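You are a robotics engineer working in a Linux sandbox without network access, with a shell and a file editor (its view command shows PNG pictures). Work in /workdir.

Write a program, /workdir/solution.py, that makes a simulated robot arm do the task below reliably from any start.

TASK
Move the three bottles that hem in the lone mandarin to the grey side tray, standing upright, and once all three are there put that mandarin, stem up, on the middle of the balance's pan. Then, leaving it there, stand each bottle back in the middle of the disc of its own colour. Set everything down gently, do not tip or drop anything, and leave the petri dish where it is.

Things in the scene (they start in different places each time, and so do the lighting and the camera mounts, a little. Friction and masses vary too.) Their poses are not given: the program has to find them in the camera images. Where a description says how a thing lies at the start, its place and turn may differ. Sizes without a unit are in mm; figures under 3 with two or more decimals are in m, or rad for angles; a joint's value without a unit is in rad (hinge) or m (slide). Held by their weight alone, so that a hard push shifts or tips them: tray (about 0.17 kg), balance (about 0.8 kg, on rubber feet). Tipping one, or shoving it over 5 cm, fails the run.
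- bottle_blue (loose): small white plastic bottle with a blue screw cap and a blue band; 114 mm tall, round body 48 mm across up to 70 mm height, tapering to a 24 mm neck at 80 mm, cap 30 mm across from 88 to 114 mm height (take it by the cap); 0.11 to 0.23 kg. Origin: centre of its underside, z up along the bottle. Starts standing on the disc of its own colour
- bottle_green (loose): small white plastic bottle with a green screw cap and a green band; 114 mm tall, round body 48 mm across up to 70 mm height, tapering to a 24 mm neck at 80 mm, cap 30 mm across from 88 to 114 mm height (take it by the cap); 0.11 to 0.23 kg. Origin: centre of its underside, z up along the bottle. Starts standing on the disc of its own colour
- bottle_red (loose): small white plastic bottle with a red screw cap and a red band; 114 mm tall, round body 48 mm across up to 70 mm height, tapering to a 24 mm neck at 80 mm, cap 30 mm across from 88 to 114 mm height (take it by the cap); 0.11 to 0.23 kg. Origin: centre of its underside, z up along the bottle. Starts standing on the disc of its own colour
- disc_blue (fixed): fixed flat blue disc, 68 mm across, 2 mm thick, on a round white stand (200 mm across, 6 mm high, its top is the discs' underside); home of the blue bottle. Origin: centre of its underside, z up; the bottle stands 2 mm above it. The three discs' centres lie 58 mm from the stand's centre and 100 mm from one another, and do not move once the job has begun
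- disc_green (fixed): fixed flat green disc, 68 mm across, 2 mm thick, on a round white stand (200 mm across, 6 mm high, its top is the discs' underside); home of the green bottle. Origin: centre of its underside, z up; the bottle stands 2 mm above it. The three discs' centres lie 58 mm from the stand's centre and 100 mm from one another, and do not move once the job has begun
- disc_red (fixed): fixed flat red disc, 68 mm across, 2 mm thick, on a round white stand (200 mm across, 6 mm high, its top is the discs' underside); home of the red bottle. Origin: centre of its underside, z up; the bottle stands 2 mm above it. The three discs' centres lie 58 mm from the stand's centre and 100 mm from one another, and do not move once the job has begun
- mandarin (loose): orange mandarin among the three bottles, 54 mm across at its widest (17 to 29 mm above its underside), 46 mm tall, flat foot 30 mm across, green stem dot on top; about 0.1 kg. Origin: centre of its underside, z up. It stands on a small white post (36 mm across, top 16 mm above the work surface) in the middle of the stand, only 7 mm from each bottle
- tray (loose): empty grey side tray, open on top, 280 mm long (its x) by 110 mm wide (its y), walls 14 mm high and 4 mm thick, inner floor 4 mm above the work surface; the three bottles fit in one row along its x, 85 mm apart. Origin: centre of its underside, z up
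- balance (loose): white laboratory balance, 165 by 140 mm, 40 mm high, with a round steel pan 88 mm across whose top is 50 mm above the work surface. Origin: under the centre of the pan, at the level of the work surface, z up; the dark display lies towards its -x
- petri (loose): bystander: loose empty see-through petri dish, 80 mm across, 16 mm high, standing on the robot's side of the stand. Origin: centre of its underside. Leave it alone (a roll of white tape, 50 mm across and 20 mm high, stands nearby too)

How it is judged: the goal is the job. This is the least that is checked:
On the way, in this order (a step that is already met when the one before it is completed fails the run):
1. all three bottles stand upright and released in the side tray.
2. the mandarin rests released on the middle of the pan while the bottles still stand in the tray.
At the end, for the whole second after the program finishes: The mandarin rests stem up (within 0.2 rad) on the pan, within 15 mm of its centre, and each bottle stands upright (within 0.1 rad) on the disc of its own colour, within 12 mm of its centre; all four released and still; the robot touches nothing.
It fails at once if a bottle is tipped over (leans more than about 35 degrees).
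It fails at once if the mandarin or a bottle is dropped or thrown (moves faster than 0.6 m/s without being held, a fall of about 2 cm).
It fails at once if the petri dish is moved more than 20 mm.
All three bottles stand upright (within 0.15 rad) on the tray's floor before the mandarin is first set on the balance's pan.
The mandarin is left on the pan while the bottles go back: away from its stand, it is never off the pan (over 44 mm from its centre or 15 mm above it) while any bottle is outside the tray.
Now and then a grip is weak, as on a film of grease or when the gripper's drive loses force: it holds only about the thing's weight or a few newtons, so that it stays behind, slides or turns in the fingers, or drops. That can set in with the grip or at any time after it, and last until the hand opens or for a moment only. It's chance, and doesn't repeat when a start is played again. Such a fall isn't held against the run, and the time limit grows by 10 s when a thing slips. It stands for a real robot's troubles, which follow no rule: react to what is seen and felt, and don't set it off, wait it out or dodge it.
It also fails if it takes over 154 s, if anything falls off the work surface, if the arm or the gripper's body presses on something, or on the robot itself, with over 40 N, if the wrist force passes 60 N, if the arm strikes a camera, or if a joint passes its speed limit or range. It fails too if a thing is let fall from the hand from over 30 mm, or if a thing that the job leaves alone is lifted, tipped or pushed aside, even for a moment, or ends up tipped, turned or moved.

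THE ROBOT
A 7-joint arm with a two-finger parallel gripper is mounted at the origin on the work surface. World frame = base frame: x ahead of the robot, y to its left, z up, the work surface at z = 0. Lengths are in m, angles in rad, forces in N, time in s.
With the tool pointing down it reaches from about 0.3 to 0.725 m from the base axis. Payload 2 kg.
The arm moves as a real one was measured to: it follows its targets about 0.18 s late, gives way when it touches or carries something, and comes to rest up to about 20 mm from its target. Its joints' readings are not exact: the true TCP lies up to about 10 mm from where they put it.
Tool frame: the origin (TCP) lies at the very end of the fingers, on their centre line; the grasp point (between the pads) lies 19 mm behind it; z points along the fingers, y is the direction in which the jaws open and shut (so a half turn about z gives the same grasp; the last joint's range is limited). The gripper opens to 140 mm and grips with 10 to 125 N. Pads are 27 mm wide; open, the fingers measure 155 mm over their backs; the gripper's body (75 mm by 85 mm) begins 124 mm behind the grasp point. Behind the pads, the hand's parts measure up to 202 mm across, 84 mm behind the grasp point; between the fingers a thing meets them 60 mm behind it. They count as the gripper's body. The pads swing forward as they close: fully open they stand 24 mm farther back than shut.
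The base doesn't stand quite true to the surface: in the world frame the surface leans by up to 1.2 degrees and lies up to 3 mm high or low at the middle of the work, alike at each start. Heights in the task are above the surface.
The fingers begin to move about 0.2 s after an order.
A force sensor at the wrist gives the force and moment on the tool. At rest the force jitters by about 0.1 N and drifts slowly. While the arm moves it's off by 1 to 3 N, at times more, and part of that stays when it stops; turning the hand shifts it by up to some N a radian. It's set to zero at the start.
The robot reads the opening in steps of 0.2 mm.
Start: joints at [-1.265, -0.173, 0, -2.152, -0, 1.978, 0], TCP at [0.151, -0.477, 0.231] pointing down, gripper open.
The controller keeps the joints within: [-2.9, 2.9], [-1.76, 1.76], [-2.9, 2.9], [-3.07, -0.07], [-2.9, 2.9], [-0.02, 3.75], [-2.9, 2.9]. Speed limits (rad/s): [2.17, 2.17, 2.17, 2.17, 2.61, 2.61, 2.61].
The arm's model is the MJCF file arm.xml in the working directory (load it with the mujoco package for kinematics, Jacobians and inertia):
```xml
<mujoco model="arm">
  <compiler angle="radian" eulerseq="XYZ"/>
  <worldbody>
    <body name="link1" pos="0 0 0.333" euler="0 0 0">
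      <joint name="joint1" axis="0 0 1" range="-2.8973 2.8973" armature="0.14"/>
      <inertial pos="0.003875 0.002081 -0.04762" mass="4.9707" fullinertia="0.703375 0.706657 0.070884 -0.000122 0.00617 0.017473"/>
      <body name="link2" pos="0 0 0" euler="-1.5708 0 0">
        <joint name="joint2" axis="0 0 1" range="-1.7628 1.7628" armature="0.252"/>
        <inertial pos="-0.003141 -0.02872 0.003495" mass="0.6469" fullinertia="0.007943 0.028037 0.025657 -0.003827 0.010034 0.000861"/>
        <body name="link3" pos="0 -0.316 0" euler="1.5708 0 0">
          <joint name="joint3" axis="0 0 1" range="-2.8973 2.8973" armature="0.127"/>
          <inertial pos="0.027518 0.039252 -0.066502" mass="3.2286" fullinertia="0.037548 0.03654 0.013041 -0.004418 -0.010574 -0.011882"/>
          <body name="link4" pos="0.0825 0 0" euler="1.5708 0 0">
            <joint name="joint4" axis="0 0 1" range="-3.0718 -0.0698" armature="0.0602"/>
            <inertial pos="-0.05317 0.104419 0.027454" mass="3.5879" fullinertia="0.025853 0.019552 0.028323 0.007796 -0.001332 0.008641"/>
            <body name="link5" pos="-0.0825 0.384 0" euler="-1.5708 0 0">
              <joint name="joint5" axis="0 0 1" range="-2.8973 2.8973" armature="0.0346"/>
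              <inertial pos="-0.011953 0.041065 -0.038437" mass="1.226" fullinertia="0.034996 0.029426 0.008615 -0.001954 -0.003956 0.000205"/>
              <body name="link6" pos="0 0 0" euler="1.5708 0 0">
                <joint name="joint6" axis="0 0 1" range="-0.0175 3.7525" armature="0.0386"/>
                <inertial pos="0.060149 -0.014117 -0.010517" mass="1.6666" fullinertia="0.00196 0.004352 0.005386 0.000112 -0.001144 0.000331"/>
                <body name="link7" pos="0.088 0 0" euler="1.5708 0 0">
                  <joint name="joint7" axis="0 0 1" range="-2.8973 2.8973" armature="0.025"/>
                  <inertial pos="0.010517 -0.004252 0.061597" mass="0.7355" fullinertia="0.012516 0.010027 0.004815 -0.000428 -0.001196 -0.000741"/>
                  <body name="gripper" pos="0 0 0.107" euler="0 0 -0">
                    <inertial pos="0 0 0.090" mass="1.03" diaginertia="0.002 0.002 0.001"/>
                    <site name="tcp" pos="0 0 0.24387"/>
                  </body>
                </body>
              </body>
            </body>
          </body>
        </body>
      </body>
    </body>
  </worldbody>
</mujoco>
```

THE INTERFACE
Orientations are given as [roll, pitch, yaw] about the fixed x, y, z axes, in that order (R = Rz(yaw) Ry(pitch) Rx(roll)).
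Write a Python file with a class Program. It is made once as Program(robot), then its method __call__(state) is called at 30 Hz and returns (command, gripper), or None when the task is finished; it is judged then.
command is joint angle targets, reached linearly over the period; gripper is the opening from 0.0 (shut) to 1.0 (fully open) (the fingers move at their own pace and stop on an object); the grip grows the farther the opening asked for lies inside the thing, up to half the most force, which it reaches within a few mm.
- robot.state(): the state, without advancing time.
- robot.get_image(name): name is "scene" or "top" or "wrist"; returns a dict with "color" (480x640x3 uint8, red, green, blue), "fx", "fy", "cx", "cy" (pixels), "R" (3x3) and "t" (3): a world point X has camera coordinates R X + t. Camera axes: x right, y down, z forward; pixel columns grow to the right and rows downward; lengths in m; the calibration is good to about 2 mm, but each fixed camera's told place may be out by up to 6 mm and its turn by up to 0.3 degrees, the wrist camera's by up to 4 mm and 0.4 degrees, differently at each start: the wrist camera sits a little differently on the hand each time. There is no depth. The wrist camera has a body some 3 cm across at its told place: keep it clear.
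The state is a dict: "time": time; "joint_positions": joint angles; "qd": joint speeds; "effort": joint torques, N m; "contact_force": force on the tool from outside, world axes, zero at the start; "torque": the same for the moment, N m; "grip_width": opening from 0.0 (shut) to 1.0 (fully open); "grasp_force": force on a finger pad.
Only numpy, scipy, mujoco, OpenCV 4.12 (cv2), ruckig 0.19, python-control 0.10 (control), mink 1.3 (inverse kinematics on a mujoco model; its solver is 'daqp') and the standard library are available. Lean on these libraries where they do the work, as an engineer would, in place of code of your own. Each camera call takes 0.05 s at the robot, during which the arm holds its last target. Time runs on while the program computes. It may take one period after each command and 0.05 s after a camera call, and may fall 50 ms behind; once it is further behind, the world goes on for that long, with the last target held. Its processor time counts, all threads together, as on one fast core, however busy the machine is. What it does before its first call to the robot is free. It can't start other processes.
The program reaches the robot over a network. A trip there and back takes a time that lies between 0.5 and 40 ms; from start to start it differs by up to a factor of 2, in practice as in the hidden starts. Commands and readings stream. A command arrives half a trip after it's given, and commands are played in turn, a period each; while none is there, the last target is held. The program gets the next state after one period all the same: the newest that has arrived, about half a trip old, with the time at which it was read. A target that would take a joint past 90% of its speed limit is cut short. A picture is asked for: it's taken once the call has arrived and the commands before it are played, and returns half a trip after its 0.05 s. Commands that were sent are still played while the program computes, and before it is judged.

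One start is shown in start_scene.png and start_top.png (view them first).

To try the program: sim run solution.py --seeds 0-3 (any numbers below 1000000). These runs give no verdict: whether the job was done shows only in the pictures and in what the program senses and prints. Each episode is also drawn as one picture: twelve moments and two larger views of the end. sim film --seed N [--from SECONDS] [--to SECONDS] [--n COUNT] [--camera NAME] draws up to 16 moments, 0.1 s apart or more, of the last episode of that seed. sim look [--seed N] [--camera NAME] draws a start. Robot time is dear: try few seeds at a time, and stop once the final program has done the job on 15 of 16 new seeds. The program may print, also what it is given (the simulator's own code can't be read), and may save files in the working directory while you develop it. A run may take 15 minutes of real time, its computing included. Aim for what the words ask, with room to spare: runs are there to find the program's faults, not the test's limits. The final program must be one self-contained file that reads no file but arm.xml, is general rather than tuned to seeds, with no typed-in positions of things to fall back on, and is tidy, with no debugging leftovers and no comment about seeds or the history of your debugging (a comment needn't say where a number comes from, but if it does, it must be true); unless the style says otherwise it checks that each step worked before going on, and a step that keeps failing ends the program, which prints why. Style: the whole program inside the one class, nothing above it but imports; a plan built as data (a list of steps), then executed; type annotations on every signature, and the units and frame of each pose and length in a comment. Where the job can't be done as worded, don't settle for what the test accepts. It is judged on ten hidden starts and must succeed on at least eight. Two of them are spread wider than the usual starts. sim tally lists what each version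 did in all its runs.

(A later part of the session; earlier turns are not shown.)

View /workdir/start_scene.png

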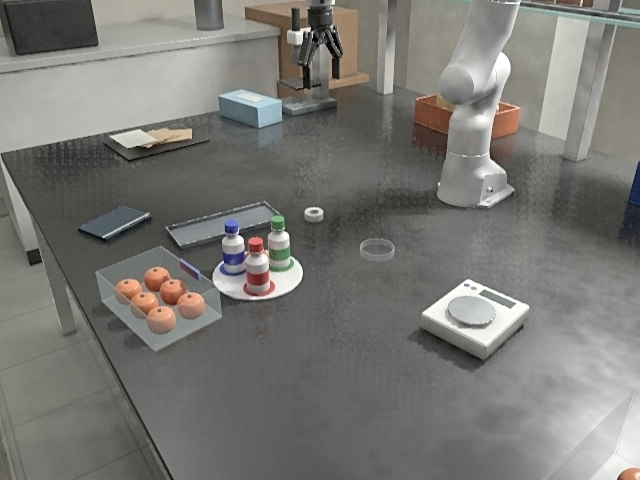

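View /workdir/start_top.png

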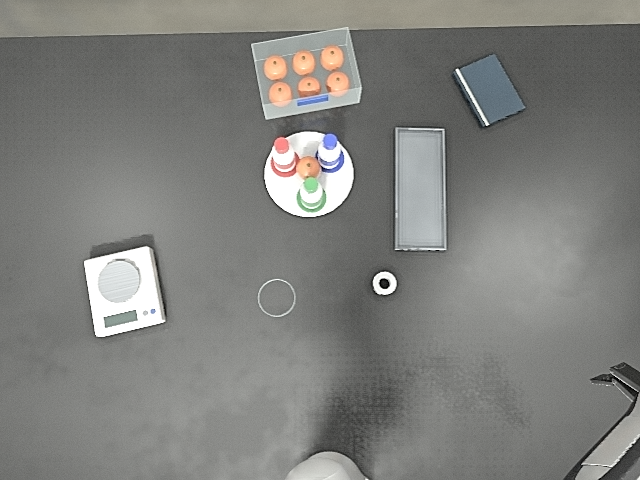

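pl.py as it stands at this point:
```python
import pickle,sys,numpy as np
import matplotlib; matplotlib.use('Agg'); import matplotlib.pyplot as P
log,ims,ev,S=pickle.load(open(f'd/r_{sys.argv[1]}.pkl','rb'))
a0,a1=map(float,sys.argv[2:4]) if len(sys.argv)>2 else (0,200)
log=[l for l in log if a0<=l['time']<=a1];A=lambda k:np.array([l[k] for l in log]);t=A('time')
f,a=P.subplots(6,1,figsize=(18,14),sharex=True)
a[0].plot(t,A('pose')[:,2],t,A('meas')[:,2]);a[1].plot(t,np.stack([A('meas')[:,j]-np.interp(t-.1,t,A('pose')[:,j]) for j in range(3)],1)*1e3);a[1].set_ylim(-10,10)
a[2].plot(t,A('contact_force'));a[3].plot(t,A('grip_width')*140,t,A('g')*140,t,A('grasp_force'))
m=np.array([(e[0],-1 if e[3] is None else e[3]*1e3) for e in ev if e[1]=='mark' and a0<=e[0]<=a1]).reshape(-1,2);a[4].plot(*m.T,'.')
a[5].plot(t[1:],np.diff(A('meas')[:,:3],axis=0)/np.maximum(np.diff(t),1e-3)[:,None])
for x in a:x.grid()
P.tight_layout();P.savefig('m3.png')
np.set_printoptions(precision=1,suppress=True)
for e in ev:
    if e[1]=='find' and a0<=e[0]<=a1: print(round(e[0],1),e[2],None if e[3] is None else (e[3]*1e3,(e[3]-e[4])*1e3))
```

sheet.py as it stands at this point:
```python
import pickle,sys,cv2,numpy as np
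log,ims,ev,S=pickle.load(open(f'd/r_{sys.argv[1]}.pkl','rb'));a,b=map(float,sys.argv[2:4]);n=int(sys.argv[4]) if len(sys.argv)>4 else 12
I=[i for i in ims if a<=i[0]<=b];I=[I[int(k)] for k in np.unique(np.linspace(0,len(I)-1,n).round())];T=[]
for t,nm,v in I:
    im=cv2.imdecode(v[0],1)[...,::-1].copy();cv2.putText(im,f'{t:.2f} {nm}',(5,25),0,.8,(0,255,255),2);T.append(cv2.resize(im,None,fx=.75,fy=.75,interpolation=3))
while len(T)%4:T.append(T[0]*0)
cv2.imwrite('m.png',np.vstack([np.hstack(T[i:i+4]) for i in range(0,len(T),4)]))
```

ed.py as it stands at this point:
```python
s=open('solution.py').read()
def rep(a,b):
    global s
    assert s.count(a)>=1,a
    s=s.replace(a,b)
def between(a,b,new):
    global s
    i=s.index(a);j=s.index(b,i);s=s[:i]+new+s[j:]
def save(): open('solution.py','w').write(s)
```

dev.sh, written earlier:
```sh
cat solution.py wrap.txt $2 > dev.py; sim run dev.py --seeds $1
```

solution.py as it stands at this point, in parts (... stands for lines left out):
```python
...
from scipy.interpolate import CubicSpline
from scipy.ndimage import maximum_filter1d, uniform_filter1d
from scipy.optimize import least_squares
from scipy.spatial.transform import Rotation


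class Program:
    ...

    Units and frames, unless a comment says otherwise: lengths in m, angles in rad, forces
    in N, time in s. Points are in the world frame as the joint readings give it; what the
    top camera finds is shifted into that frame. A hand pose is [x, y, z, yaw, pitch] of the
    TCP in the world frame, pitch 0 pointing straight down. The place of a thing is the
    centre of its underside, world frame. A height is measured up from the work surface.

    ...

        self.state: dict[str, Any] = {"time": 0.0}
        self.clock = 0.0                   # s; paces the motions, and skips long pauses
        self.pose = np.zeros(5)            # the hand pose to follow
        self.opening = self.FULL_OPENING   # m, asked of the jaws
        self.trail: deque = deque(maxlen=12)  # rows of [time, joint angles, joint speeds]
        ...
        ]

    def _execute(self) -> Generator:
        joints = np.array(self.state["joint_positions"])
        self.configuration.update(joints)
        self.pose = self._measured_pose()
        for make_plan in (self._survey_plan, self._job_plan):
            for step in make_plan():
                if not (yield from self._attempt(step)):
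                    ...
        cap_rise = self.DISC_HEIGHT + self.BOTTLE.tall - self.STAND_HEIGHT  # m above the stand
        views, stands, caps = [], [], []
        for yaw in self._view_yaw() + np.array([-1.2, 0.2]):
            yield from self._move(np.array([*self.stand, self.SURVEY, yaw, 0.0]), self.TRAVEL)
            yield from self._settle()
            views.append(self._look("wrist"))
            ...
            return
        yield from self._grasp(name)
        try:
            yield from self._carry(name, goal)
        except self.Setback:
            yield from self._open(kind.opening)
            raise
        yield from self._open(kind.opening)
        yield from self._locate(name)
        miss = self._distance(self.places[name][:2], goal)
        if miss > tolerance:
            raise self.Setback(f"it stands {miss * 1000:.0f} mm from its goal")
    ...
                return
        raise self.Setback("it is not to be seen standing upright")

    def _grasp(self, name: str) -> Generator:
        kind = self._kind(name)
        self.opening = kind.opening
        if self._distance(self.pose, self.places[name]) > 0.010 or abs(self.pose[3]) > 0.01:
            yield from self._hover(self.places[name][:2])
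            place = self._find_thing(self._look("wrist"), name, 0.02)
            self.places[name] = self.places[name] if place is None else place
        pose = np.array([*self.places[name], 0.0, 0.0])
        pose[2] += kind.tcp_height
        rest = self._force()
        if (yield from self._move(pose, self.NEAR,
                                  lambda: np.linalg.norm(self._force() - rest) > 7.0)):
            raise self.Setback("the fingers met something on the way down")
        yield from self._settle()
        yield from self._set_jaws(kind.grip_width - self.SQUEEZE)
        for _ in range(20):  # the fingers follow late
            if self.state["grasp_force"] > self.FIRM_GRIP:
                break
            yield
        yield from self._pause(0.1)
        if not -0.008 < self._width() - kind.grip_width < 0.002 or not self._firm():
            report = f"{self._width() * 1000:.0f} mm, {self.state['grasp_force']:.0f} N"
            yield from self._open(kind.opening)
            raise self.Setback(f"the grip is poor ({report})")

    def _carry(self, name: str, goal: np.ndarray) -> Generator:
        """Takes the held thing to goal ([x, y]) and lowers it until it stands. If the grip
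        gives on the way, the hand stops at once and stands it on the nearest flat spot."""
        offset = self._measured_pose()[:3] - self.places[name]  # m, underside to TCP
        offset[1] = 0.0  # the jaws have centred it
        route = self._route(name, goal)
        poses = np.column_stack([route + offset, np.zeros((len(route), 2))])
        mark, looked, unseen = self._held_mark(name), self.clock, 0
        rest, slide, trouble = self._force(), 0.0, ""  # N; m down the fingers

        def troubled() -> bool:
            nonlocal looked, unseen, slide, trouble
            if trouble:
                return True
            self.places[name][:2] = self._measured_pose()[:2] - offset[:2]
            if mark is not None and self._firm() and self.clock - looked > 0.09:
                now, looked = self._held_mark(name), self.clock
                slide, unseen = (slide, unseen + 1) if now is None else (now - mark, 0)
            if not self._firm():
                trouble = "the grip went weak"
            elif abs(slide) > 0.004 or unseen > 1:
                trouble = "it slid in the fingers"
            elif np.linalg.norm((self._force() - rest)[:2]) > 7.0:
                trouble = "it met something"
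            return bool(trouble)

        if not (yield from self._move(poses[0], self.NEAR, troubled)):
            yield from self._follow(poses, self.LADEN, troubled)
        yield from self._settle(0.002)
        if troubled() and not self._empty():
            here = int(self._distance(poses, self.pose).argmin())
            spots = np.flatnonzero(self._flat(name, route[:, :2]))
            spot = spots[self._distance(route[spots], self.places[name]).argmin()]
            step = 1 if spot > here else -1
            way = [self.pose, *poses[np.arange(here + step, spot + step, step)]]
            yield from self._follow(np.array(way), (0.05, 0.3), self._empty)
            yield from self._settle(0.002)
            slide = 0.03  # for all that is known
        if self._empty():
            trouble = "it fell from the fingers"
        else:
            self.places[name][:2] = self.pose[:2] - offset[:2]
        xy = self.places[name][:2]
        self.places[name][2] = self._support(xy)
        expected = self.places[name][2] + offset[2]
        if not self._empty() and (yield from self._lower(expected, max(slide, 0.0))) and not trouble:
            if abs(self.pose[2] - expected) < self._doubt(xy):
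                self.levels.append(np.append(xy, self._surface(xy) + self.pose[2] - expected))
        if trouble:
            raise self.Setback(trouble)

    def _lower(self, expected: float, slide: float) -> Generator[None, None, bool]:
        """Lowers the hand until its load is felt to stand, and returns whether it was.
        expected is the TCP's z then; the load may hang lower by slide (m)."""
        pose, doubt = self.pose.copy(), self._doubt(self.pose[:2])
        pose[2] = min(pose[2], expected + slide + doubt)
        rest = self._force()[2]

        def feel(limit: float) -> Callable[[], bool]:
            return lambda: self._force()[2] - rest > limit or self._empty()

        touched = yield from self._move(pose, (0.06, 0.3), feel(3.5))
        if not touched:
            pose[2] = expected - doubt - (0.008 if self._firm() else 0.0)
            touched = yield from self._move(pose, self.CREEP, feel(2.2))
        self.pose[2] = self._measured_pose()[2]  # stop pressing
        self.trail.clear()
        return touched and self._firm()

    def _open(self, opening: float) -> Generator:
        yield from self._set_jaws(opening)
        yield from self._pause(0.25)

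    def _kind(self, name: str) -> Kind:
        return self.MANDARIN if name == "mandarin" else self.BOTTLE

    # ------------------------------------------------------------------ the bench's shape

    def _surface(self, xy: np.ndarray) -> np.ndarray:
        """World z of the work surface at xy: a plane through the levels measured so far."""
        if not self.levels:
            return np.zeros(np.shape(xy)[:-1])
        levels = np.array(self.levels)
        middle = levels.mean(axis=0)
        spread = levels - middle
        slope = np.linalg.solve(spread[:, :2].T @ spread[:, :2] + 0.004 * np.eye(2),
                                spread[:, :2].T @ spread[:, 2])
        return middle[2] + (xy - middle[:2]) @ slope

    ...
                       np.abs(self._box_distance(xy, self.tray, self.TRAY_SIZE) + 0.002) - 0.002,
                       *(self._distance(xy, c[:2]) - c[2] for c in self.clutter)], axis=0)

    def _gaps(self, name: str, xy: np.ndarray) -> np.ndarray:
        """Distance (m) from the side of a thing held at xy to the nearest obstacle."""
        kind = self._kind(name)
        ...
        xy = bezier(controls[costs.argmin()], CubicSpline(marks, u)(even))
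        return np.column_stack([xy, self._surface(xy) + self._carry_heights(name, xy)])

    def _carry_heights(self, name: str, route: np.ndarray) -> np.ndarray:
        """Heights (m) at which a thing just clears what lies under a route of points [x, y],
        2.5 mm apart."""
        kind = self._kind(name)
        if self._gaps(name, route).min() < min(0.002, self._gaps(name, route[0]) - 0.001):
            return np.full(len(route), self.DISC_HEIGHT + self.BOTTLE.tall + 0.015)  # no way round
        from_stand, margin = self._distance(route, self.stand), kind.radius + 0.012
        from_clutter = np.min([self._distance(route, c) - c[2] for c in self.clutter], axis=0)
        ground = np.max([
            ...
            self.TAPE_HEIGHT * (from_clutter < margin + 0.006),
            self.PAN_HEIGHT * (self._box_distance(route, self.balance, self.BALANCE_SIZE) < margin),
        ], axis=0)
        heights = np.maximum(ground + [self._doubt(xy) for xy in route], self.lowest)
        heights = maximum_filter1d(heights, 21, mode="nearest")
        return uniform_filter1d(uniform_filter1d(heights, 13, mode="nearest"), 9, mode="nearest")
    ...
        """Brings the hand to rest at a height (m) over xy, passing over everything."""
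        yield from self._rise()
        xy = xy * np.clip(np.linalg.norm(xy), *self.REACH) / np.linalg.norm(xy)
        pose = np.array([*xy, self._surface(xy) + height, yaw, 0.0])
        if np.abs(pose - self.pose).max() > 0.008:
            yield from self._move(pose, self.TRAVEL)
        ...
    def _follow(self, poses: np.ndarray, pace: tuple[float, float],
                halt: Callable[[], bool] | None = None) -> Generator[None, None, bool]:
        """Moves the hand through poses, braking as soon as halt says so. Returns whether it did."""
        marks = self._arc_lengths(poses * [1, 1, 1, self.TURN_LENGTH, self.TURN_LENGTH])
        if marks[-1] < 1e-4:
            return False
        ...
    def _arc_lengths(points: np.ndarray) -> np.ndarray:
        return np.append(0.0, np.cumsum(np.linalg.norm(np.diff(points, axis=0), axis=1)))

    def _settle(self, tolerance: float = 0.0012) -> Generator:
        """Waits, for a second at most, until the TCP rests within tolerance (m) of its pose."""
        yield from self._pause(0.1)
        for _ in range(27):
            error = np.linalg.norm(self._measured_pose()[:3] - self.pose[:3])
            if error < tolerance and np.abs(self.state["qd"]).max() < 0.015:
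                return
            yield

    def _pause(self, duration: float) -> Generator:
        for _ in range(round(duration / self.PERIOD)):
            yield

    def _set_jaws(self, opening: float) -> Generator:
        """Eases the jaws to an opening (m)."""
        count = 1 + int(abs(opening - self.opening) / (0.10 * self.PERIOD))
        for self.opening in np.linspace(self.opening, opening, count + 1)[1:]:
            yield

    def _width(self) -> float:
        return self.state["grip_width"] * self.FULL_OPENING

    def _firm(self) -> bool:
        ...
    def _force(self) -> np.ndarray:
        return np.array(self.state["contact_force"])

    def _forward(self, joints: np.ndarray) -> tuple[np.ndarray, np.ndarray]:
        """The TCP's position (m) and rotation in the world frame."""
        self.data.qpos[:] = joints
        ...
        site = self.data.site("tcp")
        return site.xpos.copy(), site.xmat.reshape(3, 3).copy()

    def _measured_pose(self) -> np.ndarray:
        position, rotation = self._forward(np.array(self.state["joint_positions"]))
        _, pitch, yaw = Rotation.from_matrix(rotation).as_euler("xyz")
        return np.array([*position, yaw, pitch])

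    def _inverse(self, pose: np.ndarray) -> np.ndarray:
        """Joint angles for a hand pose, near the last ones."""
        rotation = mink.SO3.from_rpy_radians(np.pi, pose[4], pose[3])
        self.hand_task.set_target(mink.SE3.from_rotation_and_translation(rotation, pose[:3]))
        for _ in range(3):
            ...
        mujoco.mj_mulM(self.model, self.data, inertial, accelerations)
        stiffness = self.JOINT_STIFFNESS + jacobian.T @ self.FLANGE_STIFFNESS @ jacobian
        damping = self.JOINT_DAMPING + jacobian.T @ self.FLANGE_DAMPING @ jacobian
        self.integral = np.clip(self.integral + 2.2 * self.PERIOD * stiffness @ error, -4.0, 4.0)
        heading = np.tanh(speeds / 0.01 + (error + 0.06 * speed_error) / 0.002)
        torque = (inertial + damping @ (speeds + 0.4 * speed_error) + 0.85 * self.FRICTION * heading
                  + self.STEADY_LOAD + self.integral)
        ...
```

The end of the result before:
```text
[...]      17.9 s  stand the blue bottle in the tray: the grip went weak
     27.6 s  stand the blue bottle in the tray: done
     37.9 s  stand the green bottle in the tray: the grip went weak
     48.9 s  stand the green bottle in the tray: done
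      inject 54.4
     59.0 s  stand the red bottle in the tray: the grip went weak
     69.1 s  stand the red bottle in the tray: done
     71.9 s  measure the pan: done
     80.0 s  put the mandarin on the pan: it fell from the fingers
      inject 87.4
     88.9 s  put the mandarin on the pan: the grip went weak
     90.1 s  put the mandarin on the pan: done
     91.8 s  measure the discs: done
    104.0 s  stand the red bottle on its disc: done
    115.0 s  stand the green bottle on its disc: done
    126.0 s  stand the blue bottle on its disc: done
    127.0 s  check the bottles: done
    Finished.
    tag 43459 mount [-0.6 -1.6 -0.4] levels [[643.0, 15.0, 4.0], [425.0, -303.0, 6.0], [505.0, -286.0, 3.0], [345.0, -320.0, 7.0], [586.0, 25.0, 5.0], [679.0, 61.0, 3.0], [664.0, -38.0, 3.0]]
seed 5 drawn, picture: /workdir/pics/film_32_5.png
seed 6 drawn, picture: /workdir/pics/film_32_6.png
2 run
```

```bash
cd /workdir; python pl.py 43459 0 92 >/dev/null; cp m3.png m2.png; python pl.py 53730 0 100 | tail -12;  python sheet.py 53730 86 93 16
```

View /workdir/m3.png

View /workdir/m2.png

View /workdir/m.png

```text
33.4 green (array([468.7, 305.5,   4.3]), array([-40.1, 205.9,  -3.7]))
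41.3 green (array([469.4, 304.9,   5. ]), array([ 0.7, -0.6,  0.7]))
43.0 blue (array([695.2,  27. ,  -0.6]), array([113.3,  21.4,  -8.5]))
50.9 blue (array([550.3, 314.1,   4.7]), array([-144.9,  287.1,    5.3]))
59.9 blue (array([552.5, 312.9,   5.1]), array([ 2.2, -1.2,  0.3]))
64.8 mandarin (array([ 567.2, -115.1,   -0.6]), array([   0.9, -175.2,  -16.6]))
74.3 mandarin (array([ 565.4, -230.3,   -1.1]), array([  -1.8, -115.1,   -0.4]))
83.6 mandarin (array([ 563.1, -276.3,   -1.3]), array([ -2.3, -46.1,  -0.2]))
90.5 mandarin (array([ 562.2, -293.8,   -1.3]), array([ -0.8, -17.5,  -0.1]))
91.3 mandarin (array([ 562.4, -294.1,   -1.3]), array([ 0.1, -0.3, -0. ]))
94.1 mandarin (array([ 562.3, -294.1,   -1.3]), array([-0.,  0.,  0.]))
97.0 mandarin (array([ 562.3, -294.1,   -1.3]), array([-0., -0., -0.]))
```

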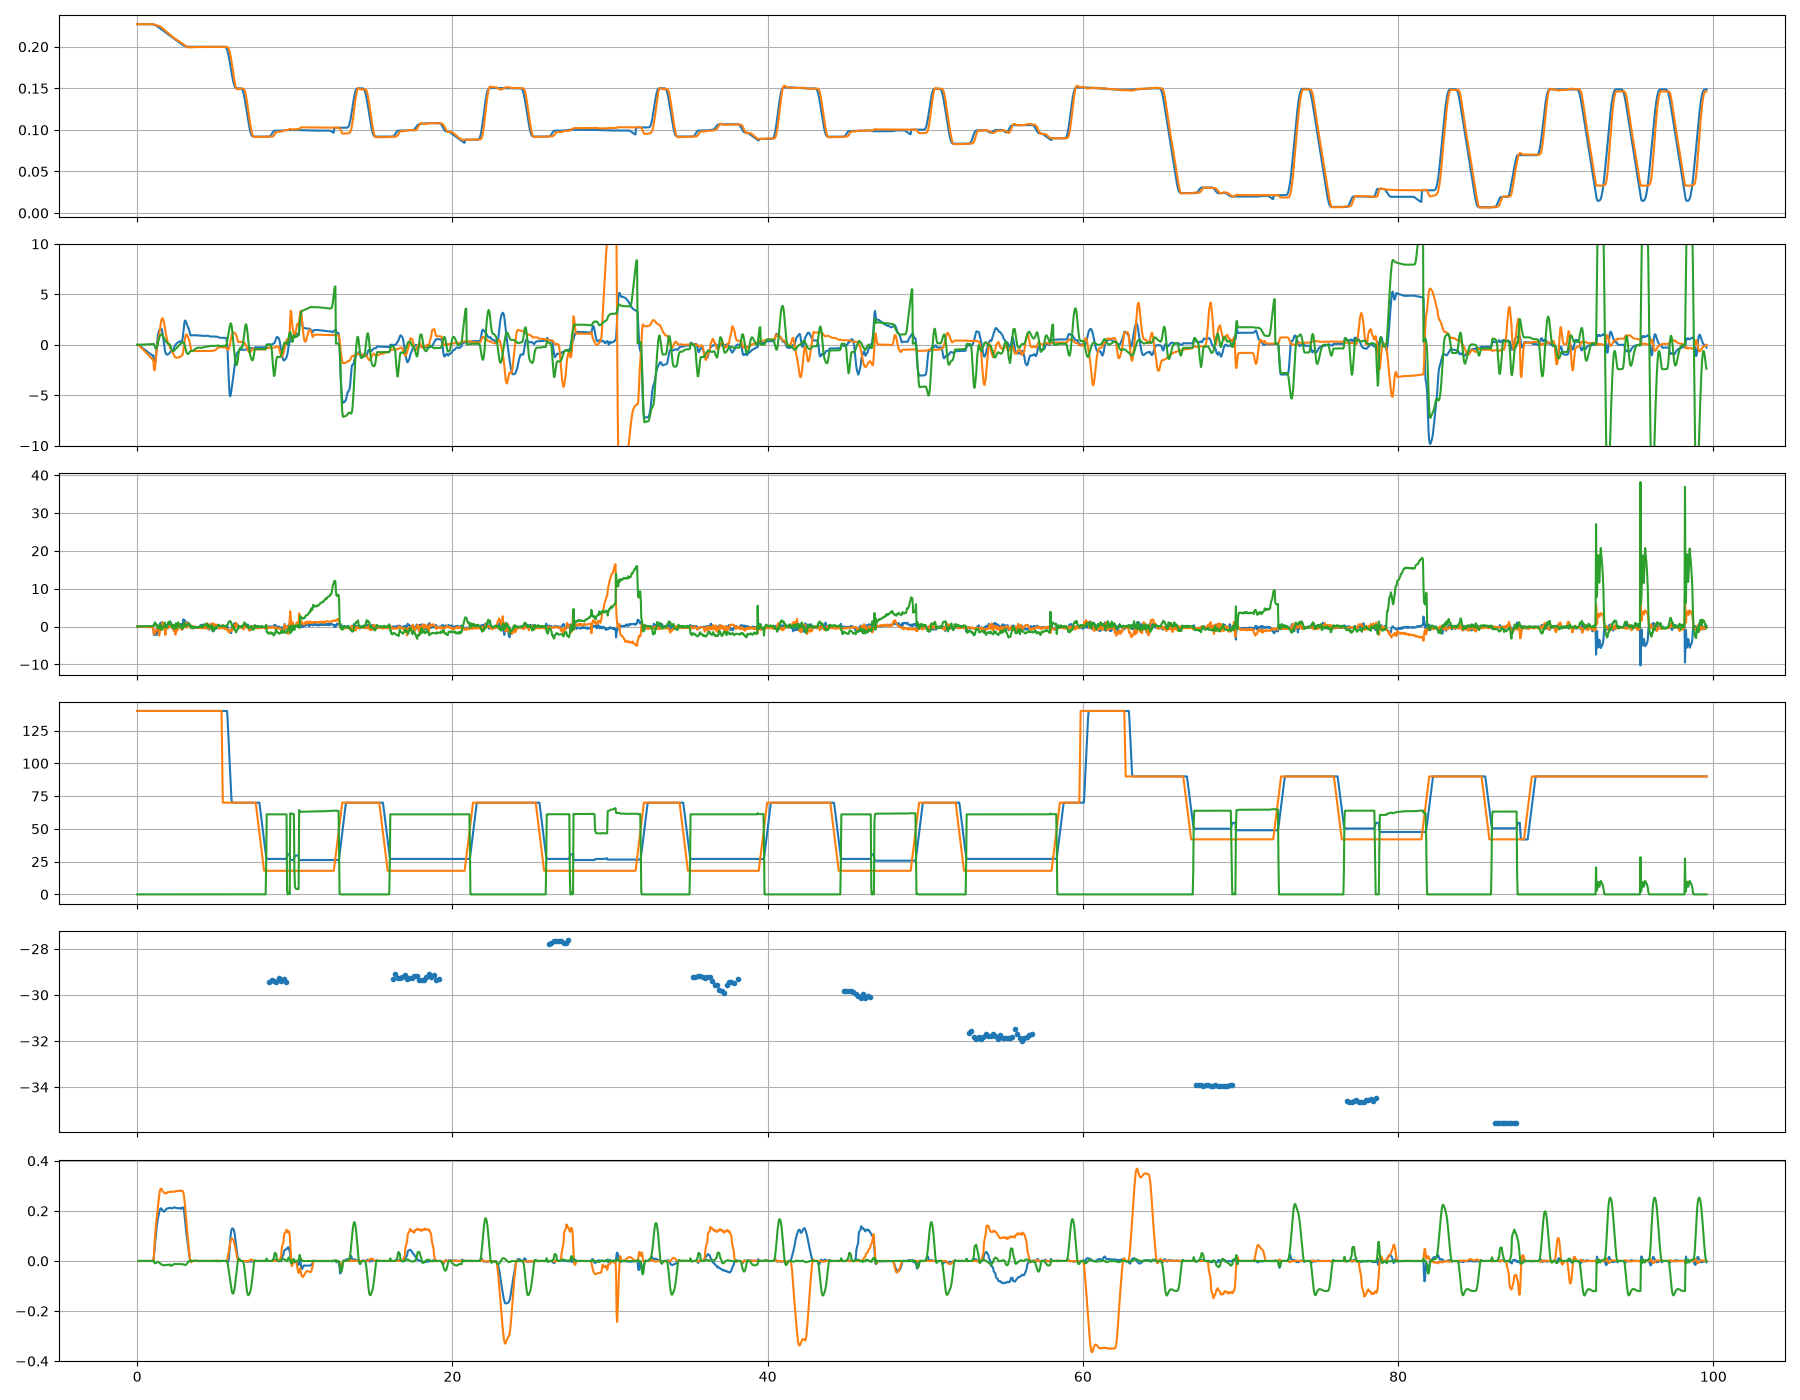

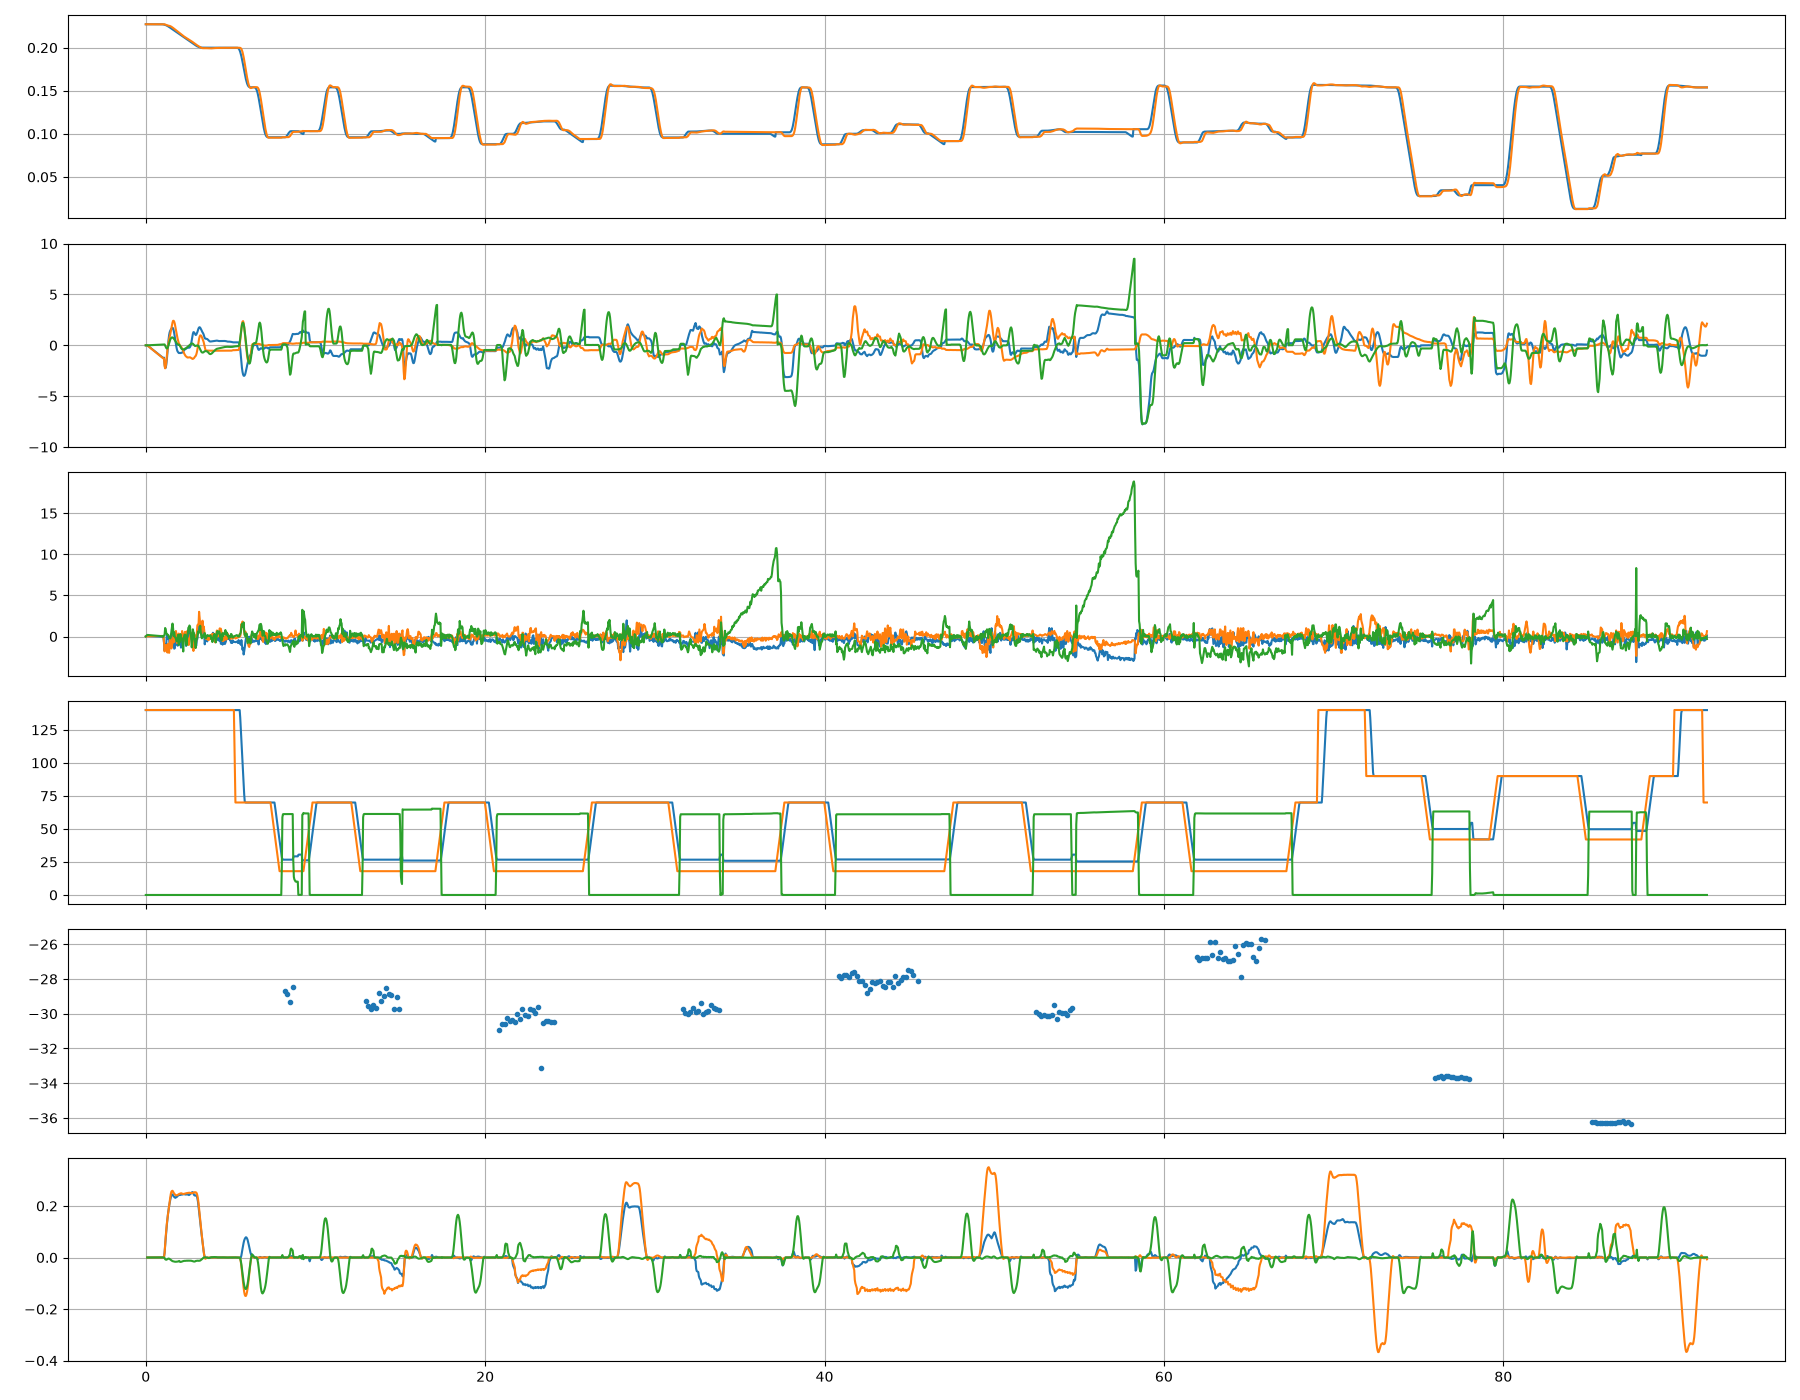

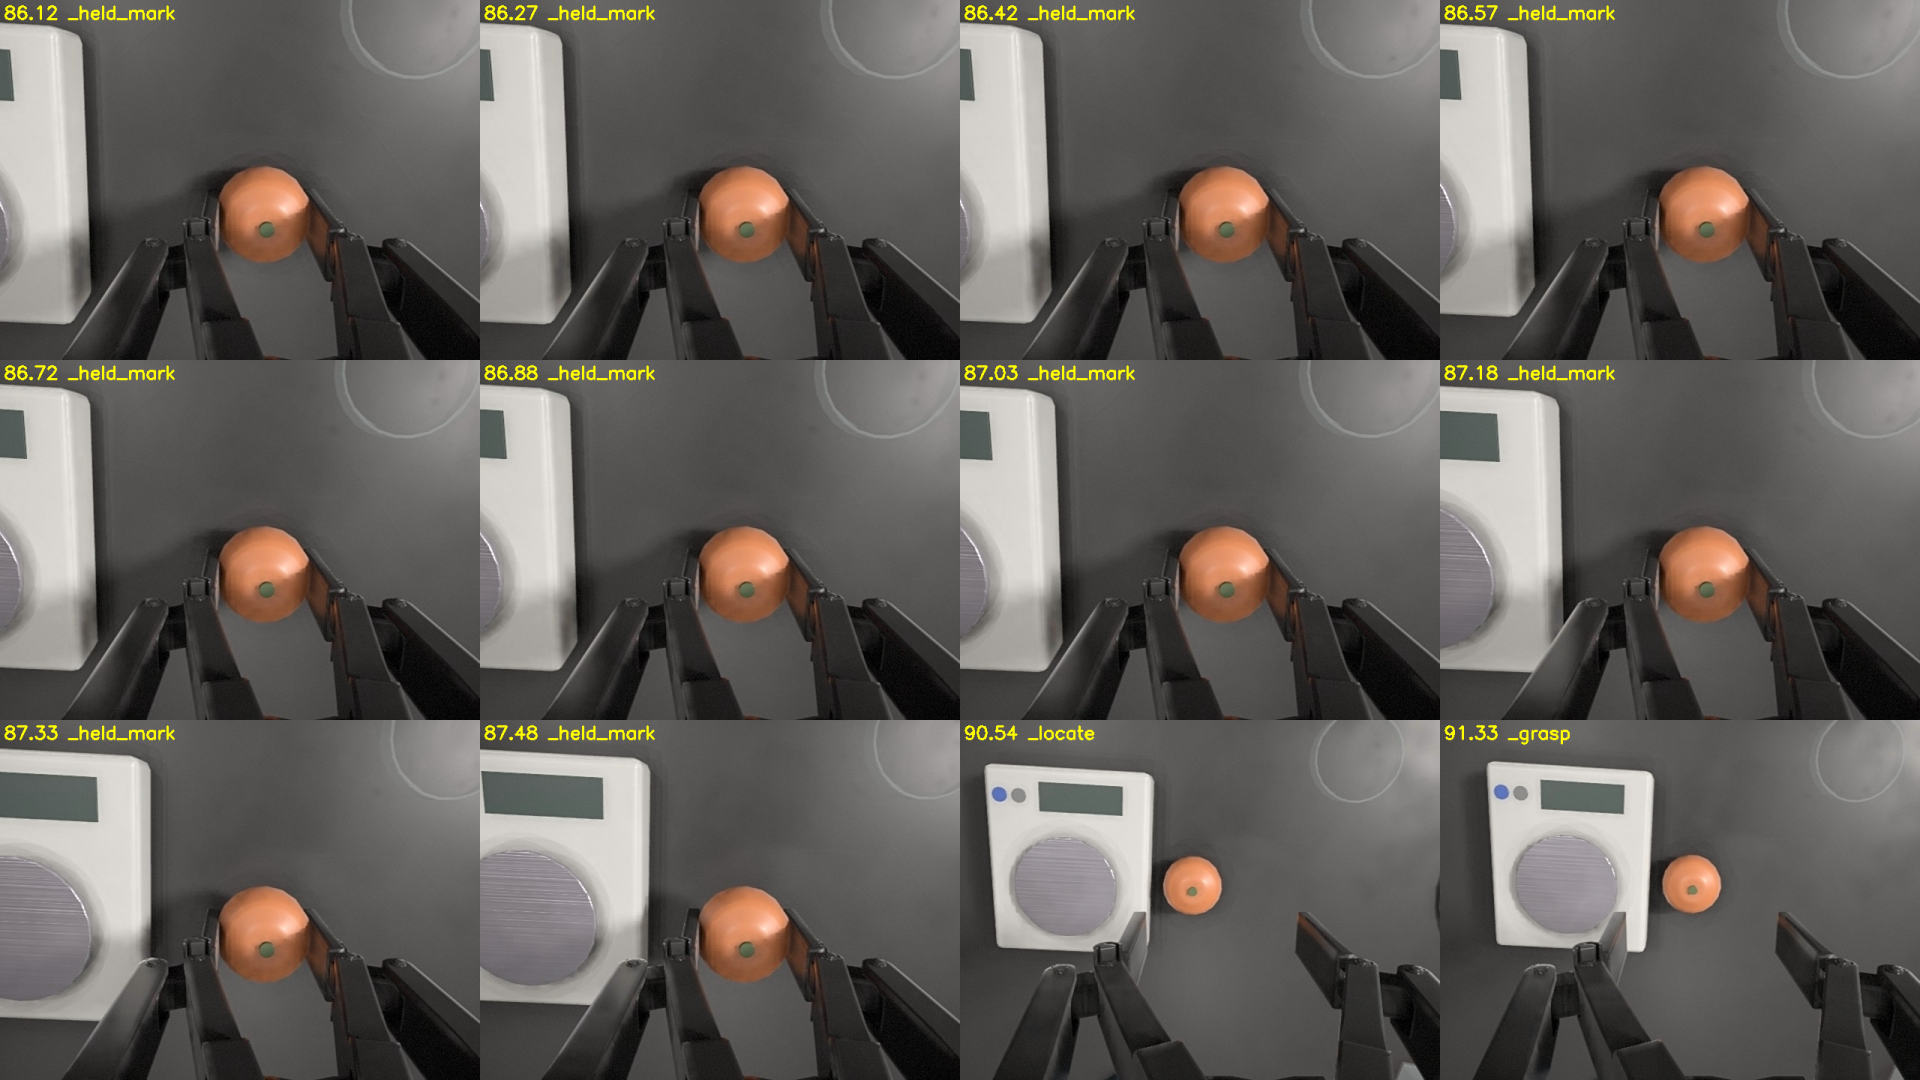

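```bash
cd /workdir; python - <<'E'
from ed import *
between('    def _grasp(','    def _carry(','''    def _grasp(self, name: str) -> Generator:
        kind, yaw = self._kind(name), self._grasp_yaw(name)
        self.opening = kind.opening
        if self._distance(self.pose, self.places[name]) > 0.010 or abs(self.pose[3] - yaw) > 0.01:
            yield from self._hover(self.places[name][:2], self.HOVER, yaw)
            place = self._find_thing(self._look("wrist"), name, 0.02)
            self.places[name] = self.places[name] if place is None else place
        pose, rest = np.append(self.places[name] + [0.0, 0.0, kind.tcp_height], yaw), self._force()
        if (yield from self._move(pose, self.NEAR, lambda: self._pushed(rest))):
            raise self.Setback("the fingers met something on the way down")
        yield from self._settle()
        yield from self._ease_jaws(kind.grip_width + 0.016, kind.grip_width - self.SQUEEZE)
        yield from self._wait(self._firm, 0.7)
        yield from self._pause(0.1)
        if not (self._firm() and -0.008 < self._width() - kind.grip_width < 0.002):
            report = f"{self._width() * 1000:.0f} mm, {self.state['grasp_force']:.0f} N"
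            yield from self._release(kind)
            raise self.Setback(f"the grip is poor ({report})")

    def _grasp_yaw(self, name: str) -> float:
        """The least turn of the hand that leaves the fingers room beside a thing. Unturned,
        the jaws face across the bench, the way things are carried, and so hold them upright."""
        kind, place = self._kind(name), self.places[name]
        yaws = np.array([0, 1, -1, 2, -2, 3, -3, 4]) * np.pi / 8
        spans = np.outer([-1, 1], [kind.grip_width / 2 + 0.004, kind.opening / 2]).ravel()  # m
        tips = place[:2] + spans[:, None, None] * np.column_stack([-np.sin(yaws), np.cos(yaws)])
        heights = self._tallest(tips, 0.017)
        for other in set(self.BOTTLES) - {name}:
            heights += self.BOTTLE.tall * (self._distance(tips, self.places[other]) < 0.036)
        in_the_way = heights - (place[2] - self._surface(place[:2]) + kind.tcp_height + 0.001)
        return float(yaws[np.maximum(in_the_way, 0.0).sum(axis=0).argmin()])

''')
between('    def _carry(','    def _kind(','''    def _carry(self, name: str, goal: np.ndarray) -> Generator:
        """Takes the held thing to goal ([x, y]) and lowers it until it stands. If the grip
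        gives on the way, the hand stops at once and stands it on the nearest flat spot."""
        yaw = self.pose[3]
        across = np.array([-np.sin(yaw), np.cos(yaw), 0.0])
        offset = self._position() - self.places[name]  # m, underside to TCP, world axes
        offset -= (offset @ across) * across           # the jaws have centred it
        route = self._route(name, goal)
        poses = np.column_stack([route + offset, np.full(len(route), yaw)])
        mark, looked, unseen = self._held_mark(name), self.clock, 0
        rest, trouble = self._force(), ""

        def troubled() -> bool:
            nonlocal looked, unseen, trouble
            if not trouble and not self._firm():
                trouble = "the grip went weak"
            if not trouble and self._pushed(rest):
                trouble = "it met something"
            if not trouble and mark is not None and self.clock - looked > 0.09:
                now, looked = self._held_mark(name), self.clock
                unseen = unseen + 1 if now is None else 0
                if unseen > 1 or (now is not None and abs(now - mark) > 0.004):
                    trouble = "it slid in the fingers"
            return bool(trouble)

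        if not (yield from self._move(poses[0], self.NEAR, troubled)):
            yield from self._follow(poses, self.LADEN, troubled)
        if not troubled():
            yield from self._settle(0.002)
        if troubled():
            yield from self._seek_flat(poses, self._flat(name, route[:, :2]))

        xy = self.pose[:2] - offset[:2]
        self.places[name] = np.append(xy, self._support(xy))
        expected = self.places[name][2] + offset[2]  # m, the TCP's z when the thing stands
        if self._empty():
            raise self.Setback("it fell from the fingers")
        touched = yield from self._lower(expected, quick=not trouble)
        if trouble:
            raise self.Setback(trouble)
        if touched and self._firm() and abs(self.pose[2] - expected) < self._doubt(xy):
            self.levels.append(np.append(xy, self._surface(xy) + self.pose[2] - expected))

    def _seek_flat(self, poses: np.ndarray, flat: np.ndarray) -> Generator:
        """Edges along poses to the nearest one that is flat. The hand does not sink on the
        way, since its load may already be resting on something."""
        yield from self._pause(0.2)
        self._stop_pressing()
        here = int(self._distance(poses, self.pose).argmin())
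        spots = np.flatnonzero(flat)
        spot = spots[np.abs(spots - here).argmin()]
        if spot == here or self._empty():
            return
        way = poses[np.linspace(here, spot, abs(spot - here) + 1).round().astype(int)]
        way[:, 2] = np.maximum(way[:, 2], self.pose[2])
        way += self.pose - way[0]
        rest = self._force()
        yield from self._follow(way, (0.05, 0.3), lambda: self._empty() or self._pushed(rest))
        yield from self._pause(0.2)

    def _lower(self, expected: float, quick: bool) -> Generator[None, None, bool]:
        """Lowers the hand until its load is felt to stand, and returns whether it was.
        expected is the TCP's z then; if quick, only the last of the way is slow."""
        pose, doubt = self.pose.copy(), self._doubt(self.pose[:2])
        rest = min(self._force()[2], 0.0)

        def feel(limit: float) -> Callable[[], bool]:
            return lambda: self._force()[2] - rest > limit or self._empty()

        pose[2] = min(pose[2], expected + doubt + (0.0 if quick else 0.02))
        touched = yield from self._move(pose, (0.06, 0.3), feel(3.5))
        if not touched:
            pose[2] = expected - doubt - (0.008 if self._firm() else 0.0)
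            touched = yield from self._move(pose, self.CREEP, feel(2.2))
        self._stop_pressing()
        return touched

    def _stop_pressing(self) -> None:
        self.pose[2] = self._position()[2]
        self.trail.clear()

    def _release(self, kind: Kind) -> Generator:
        yield from self._ease_jaws(self.opening, kind.grip_width + 0.006)
        self.opening = kind.opening
        yield from self._wait(lambda: self._width() > kind.grip_width + 0.010, 0.8)

''')
rep('''        try:
            yield from self._carry(name, goal)
        except self.Setback:
            yield from self._open(kind.opening)
            raise
        yield from self._open(kind.opening)
''','''        try:
            yield from self._carry(name, goal)
        except self.Setback:
            yield from self._release(kind)
            raise
        yield from self._release(kind)
''')
between('        from_stand, margin =','        heights = np.maximum(ground','''        ground = self._tallest(route, kind.radius + 0.012)
        ground[self._box_distance(route, self.balance, self.BALANCE_SIZE)
               < kind.radius + 0.012] = self.PAN_HEIGHT
''')
rep('''    def _gaps(''','''    def _tallest(self, xy: np.ndarray, margin: float) -> np.ndarray:
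        """Height (m) of the tallest of the low things within margin (m) of xy."""
        from_stand = self._distance(xy, self.stand)
        from_clutter = np.min([self._distance(xy, c) - c[2] for c in self.clutter], axis=0)
        return np.max([
            self.DISC_HEIGHT * (from_stand - self.STAND_RADIUS < margin),
            self.POST_HEIGHT * (from_stand - self.POST_RADIUS < margin - 0.005),
            self.TRAY_HEIGHT * (self._box_distance(xy, self.tray, self.TRAY_SIZE) < margin),
            self.TAPE_HEIGHT * (from_clutter < margin + 0.006),
            self.BALANCE_HEIGHT * (self._box_distance(xy, self.balance, self.BALANCE_SIZE) < margin),
            self.PAN_HEIGHT * (self._distance(xy, self.pan) - self.PAN_RADIUS < margin)], axis=0)

    def _gaps(''')
between('    def _settle(','    def _width(','''    def _settle(self, tolerance: float = 0.0012) -> Generator:
        """Waits, for a second at most, until the TCP rests within tolerance (m) of its pose."""
        yield from self._pause(0.1)
        yield from self._wait(lambda: np.linalg.norm(self._position() - self.pose[:3]) < tolerance
                              and np.abs(self.state["qd"]).max() < 0.015, 0.9)

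    def _wait(self, condition: Callable[[], bool], longest: float) -> Generator:
        for _ in range(round(longest / self.PERIOD)):
            if condition():
                return
            yield

    def _pause(self, duration: float) -> Generator:
        yield from self._wait(lambda: False, duration)

    def _ease_jaws(self, first: float, last: float) -> Generator:
        """Takes the jaws from one opening (m) to another at 0.1 m/s."""
        for self.opening in np.linspace(first, last, 2 + int(abs(last - first) / 0.1 / self.PERIOD)):
            yield

''')
rep('''    def _forward(''','''    def _pushed(self, rest: np.ndarray) -> bool:
        """Whether the force on the hand (N) is further from rest than its noise explains."""
        return bool(np.linalg.norm(self._force() - rest) > 7.0)

    def _forward(''')
between('    def _measured_pose','    def _inverse','''    def _position(self) -> np.ndarray:
        return self._forward(self.state["joint_positions"])[0]

''')
rep('''        joints = np.array(self.state["joint_positions"])
        self.configuration.update(joints)
        self.pose = self._measured_pose()
''','''        self.configuration.update(np.array(self.state["joint_positions"]))
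        position, rotation = self._forward(self.state["joint_positions"])
        self.pose = np.append(position, np.arctan2(rotation[1, 0], rotation[0, 0]))
''')
rep("from scipy.spatial.transform import Rotation\n","")
rep("np.pi, pose[4], pose[3]","np.pi, 0.0, pose[3]")
rep("self.SURVEY, yaw, 0.0]","self.SURVEY, yaw]");rep("+ height, yaw, 0.0]","+ height, yaw]")
rep("self.TURN_LENGTH, self.TURN_LENGTH]","self.TURN_LENGTH]");rep("self.pose = np.zeros(5)","self.pose = np.zeros(4)")
rep("""A hand pose is [x, y, z, yaw, pitch] of the
    TCP in the world frame, pitch 0 pointing straight down.""","""A hand pose is [x, y, z, yaw] of the
    TCP in the world frame, the fingers pointing straight down.""")
rep('''        self.integral = np.clip(self.integral + 2.2 * self.PERIOD * stiffness @ error, -4.0, 4.0)
''','''        if np.linalg.norm(self._force()) < 3.5:  # N; no winding up against a contact
            self.integral = np.clip(self.integral + 2.2 * self.PERIOD * stiffness @ error, -4.0, 4.0)
''')
save()
E
sed -i 's/s._measured_pose()/s._position()/' wrap.txt
python - <<'E'
s=open('/workdir/inj.txt').read()
s=s.replace("if s.clock<s.fire+.034: print('  inject',round(s.state['time'],1))","if s.told!=s.fire: s.told=s.fire; print('  inject',round(s.state['time'],1))").replace("fire=None\n    def _carry","fire=None; told=None\n    def _carry").replace("(3 if n=='mandarin' else 1 if len(s.count)<=3 else 0)","(2 if n=='mandarin' else 1 if len(s.count) in (1,2,5,6) else 0)").replace('uniform(.6,2.4 if n=="mandarin" else 2.8)','uniform(.8,2.8)').replace("s.fire+.22","s.fire+s.dur").replace(";s.w=",";s.dur=np.random.choice([.22,.7]);s.w=")
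open('/workdir/inj.txt','w').write(s)
E
sh dev.sh 7-9 inj.txt
```

```text
seed 7: ran (115.4 s, 1.41 s of it while the program computed)
  peaks (forces smoothed over 0.04 s; joint_speed as a share of its limit): {'wrist_N': 5.9, 'joint_speed': 0.63}
  printed:
      0.1 s  find the things on the bench: done
      5.4 s  find the bottles: done
      inject 9.8
     12.5 s  stand the blue bottle in the tray: the grip went weak
     19.9 s  stand the blue bottle in the tray: done
      inject 25.2
     27.7 s  stand the red bottle in the tray: the grip went weak
     28.6 s  stand the red bottle in the tray: done
     39.3 s  stand the green bottle in the tray: done
     41.4 s  measure the pan: done
      inject 46.1
     47.3 s  put the mandarin on the pan: the grip went weak
      inject 54.9
     55.5 s  put the mandarin on the pan: the grip went weak
     64.5 s  put the mandarin on the pan: done
     66.0 s  measure the discs: done
      inject 71.6
     73.9 s  stand the green bottle on its disc: the grip went weak
     81.0 s  stand the green bottle on its disc: done
      inject 85.2
     88.4 s  stand the red bottle on its disc: the grip went weak
     97.8 s  stand the red bottle on its disc: it stands 31 mm from its goal
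    104.0 s  stand the red bottle on its disc: done
    112.8 s  stand the blue bottle on its disc: done
    113.9 s  check the bottles: done
    Finished.
    tag 38165 mount [ 1.1 -1.7 -0.4] levels [[604.0, -29.0, 2.0], [643.0, 216.0, 2.0], [562.0, 233.0, 4.0], [436.0, -217.0, 6.0], [617.0, -85.0, 3.0], [548.0, -11.0, 3.0], [548.0, -11.0, 4.0], [646.0, 11.0, 1.0]]
seed 8: ran (108.72 s, 1.11 s of it while the program computed)
  peaks (forces smoothed over 0.04 s; joint_speed as a share of its limit): {'wrist_N': 9.35, 'joint_speed': 0.63}
  printed:
      0.1 s  find the things on the bench: done
      4.9 s  find the bottles: done
      inject 10.4
     13.1 s  stand the green bottle in the tray: the grip went weak
     14.0 s  stand the green bottle in the tray: done
      inject 18.5
     20.6 s  stand the red bottle in the tray: the grip went weak
     31.0 s  stand the red bottle in the tray: done
     43.1 s  stand the blue bottle in the tray: done
     45.8 s  measure the pan: done
      inject 51.6
     53.4 s  put the mandarin on the pan: it fell from the fingers
      inject 60.5
     63.5 s  put the mandarin on the pan: done
     65.2 s  measure the discs: done
      inject 71.4
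     73.3 s  stand the blue bottle on its disc: the grip went weak
     80.9 s  stand the blue bottle on its disc: done
      inject 87.0
     88.5 s  stand the red bottle on its disc: the grip went weak
     96.1 s  stand the red bottle on its disc: done
    106.1 s  stand the green bottle on its disc: done
    107.1 s  check the bottles: done
    Finished.
    tag 74964 mount [ 1.3 -2.9 -0.7] levels [[591.0, -60.0, 2.0], [437.0, 320.0, 5.0], [601.0, 320.0, 3.0], [631.0, -101.0, 2.0], [535.0, -75.0, 3.0], [606.0, -4.0, 2.0]]
seed 9: ran (77.91 s, 0.89 s of it while the program computed)
  peaks (forces smoothed over 0.04 s; joint_speed as a share of its limit): {'wrist_N': 3.28, 'joint_speed': 0.63}
  printed:
      0.1 s  find the things on the bench: done
      5.1 s  find the bottles: done
      inject 10.5
     12.0 s  stand the green bottle in the tray: the grip went weak
     19.3 s  stand the green bottle in the tray: done
      inject 25.1
     27.6 s  stand the blue bottle in the tray: the grip went weak
     33.0 s  stand the blue bottle in the tray: the grip went weak
     40.3 s  stand the blue bottle in the tray: done
     51.7 s  stand the red bottle in the tray: done
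     53.8 s  measure the pan: done
      inject 59.1
     60.8 s  put the mandarin on the pan: it fell from the fingers
     63.6 s  put the mandarin on the pan: it is not to be seen standing upright
     66.8 s  put the mandarin on the pan: it is not to be seen standing upright
     70.0 s  put the mandarin on the pan: it is not to be seen standing upright
     73.2 s  put the mandarin on the pan: it is not to be seen standing upright
     76.4 s  put the mandarin on the pan: it is not to be seen standing upright
    Stopped: could not put the mandarin on the pan in 6 attempts.
    tag 5055 mount [-1.7 -0.6 -0.1] levels [[665.0, -5.0, 1.0], [582.0, -289.0, 1.0], [420.0, -266.0, 1.0], [501.0, -277.0, 2.0]]
seed 7 drawn, picture: /workdir/pics/film_35_7.png
seed 8 drawn, picture: /workdir/pics/film_35_8.png
seed 9 drawn, picture: /workdir/pics/film_35_9.png
3 run
```

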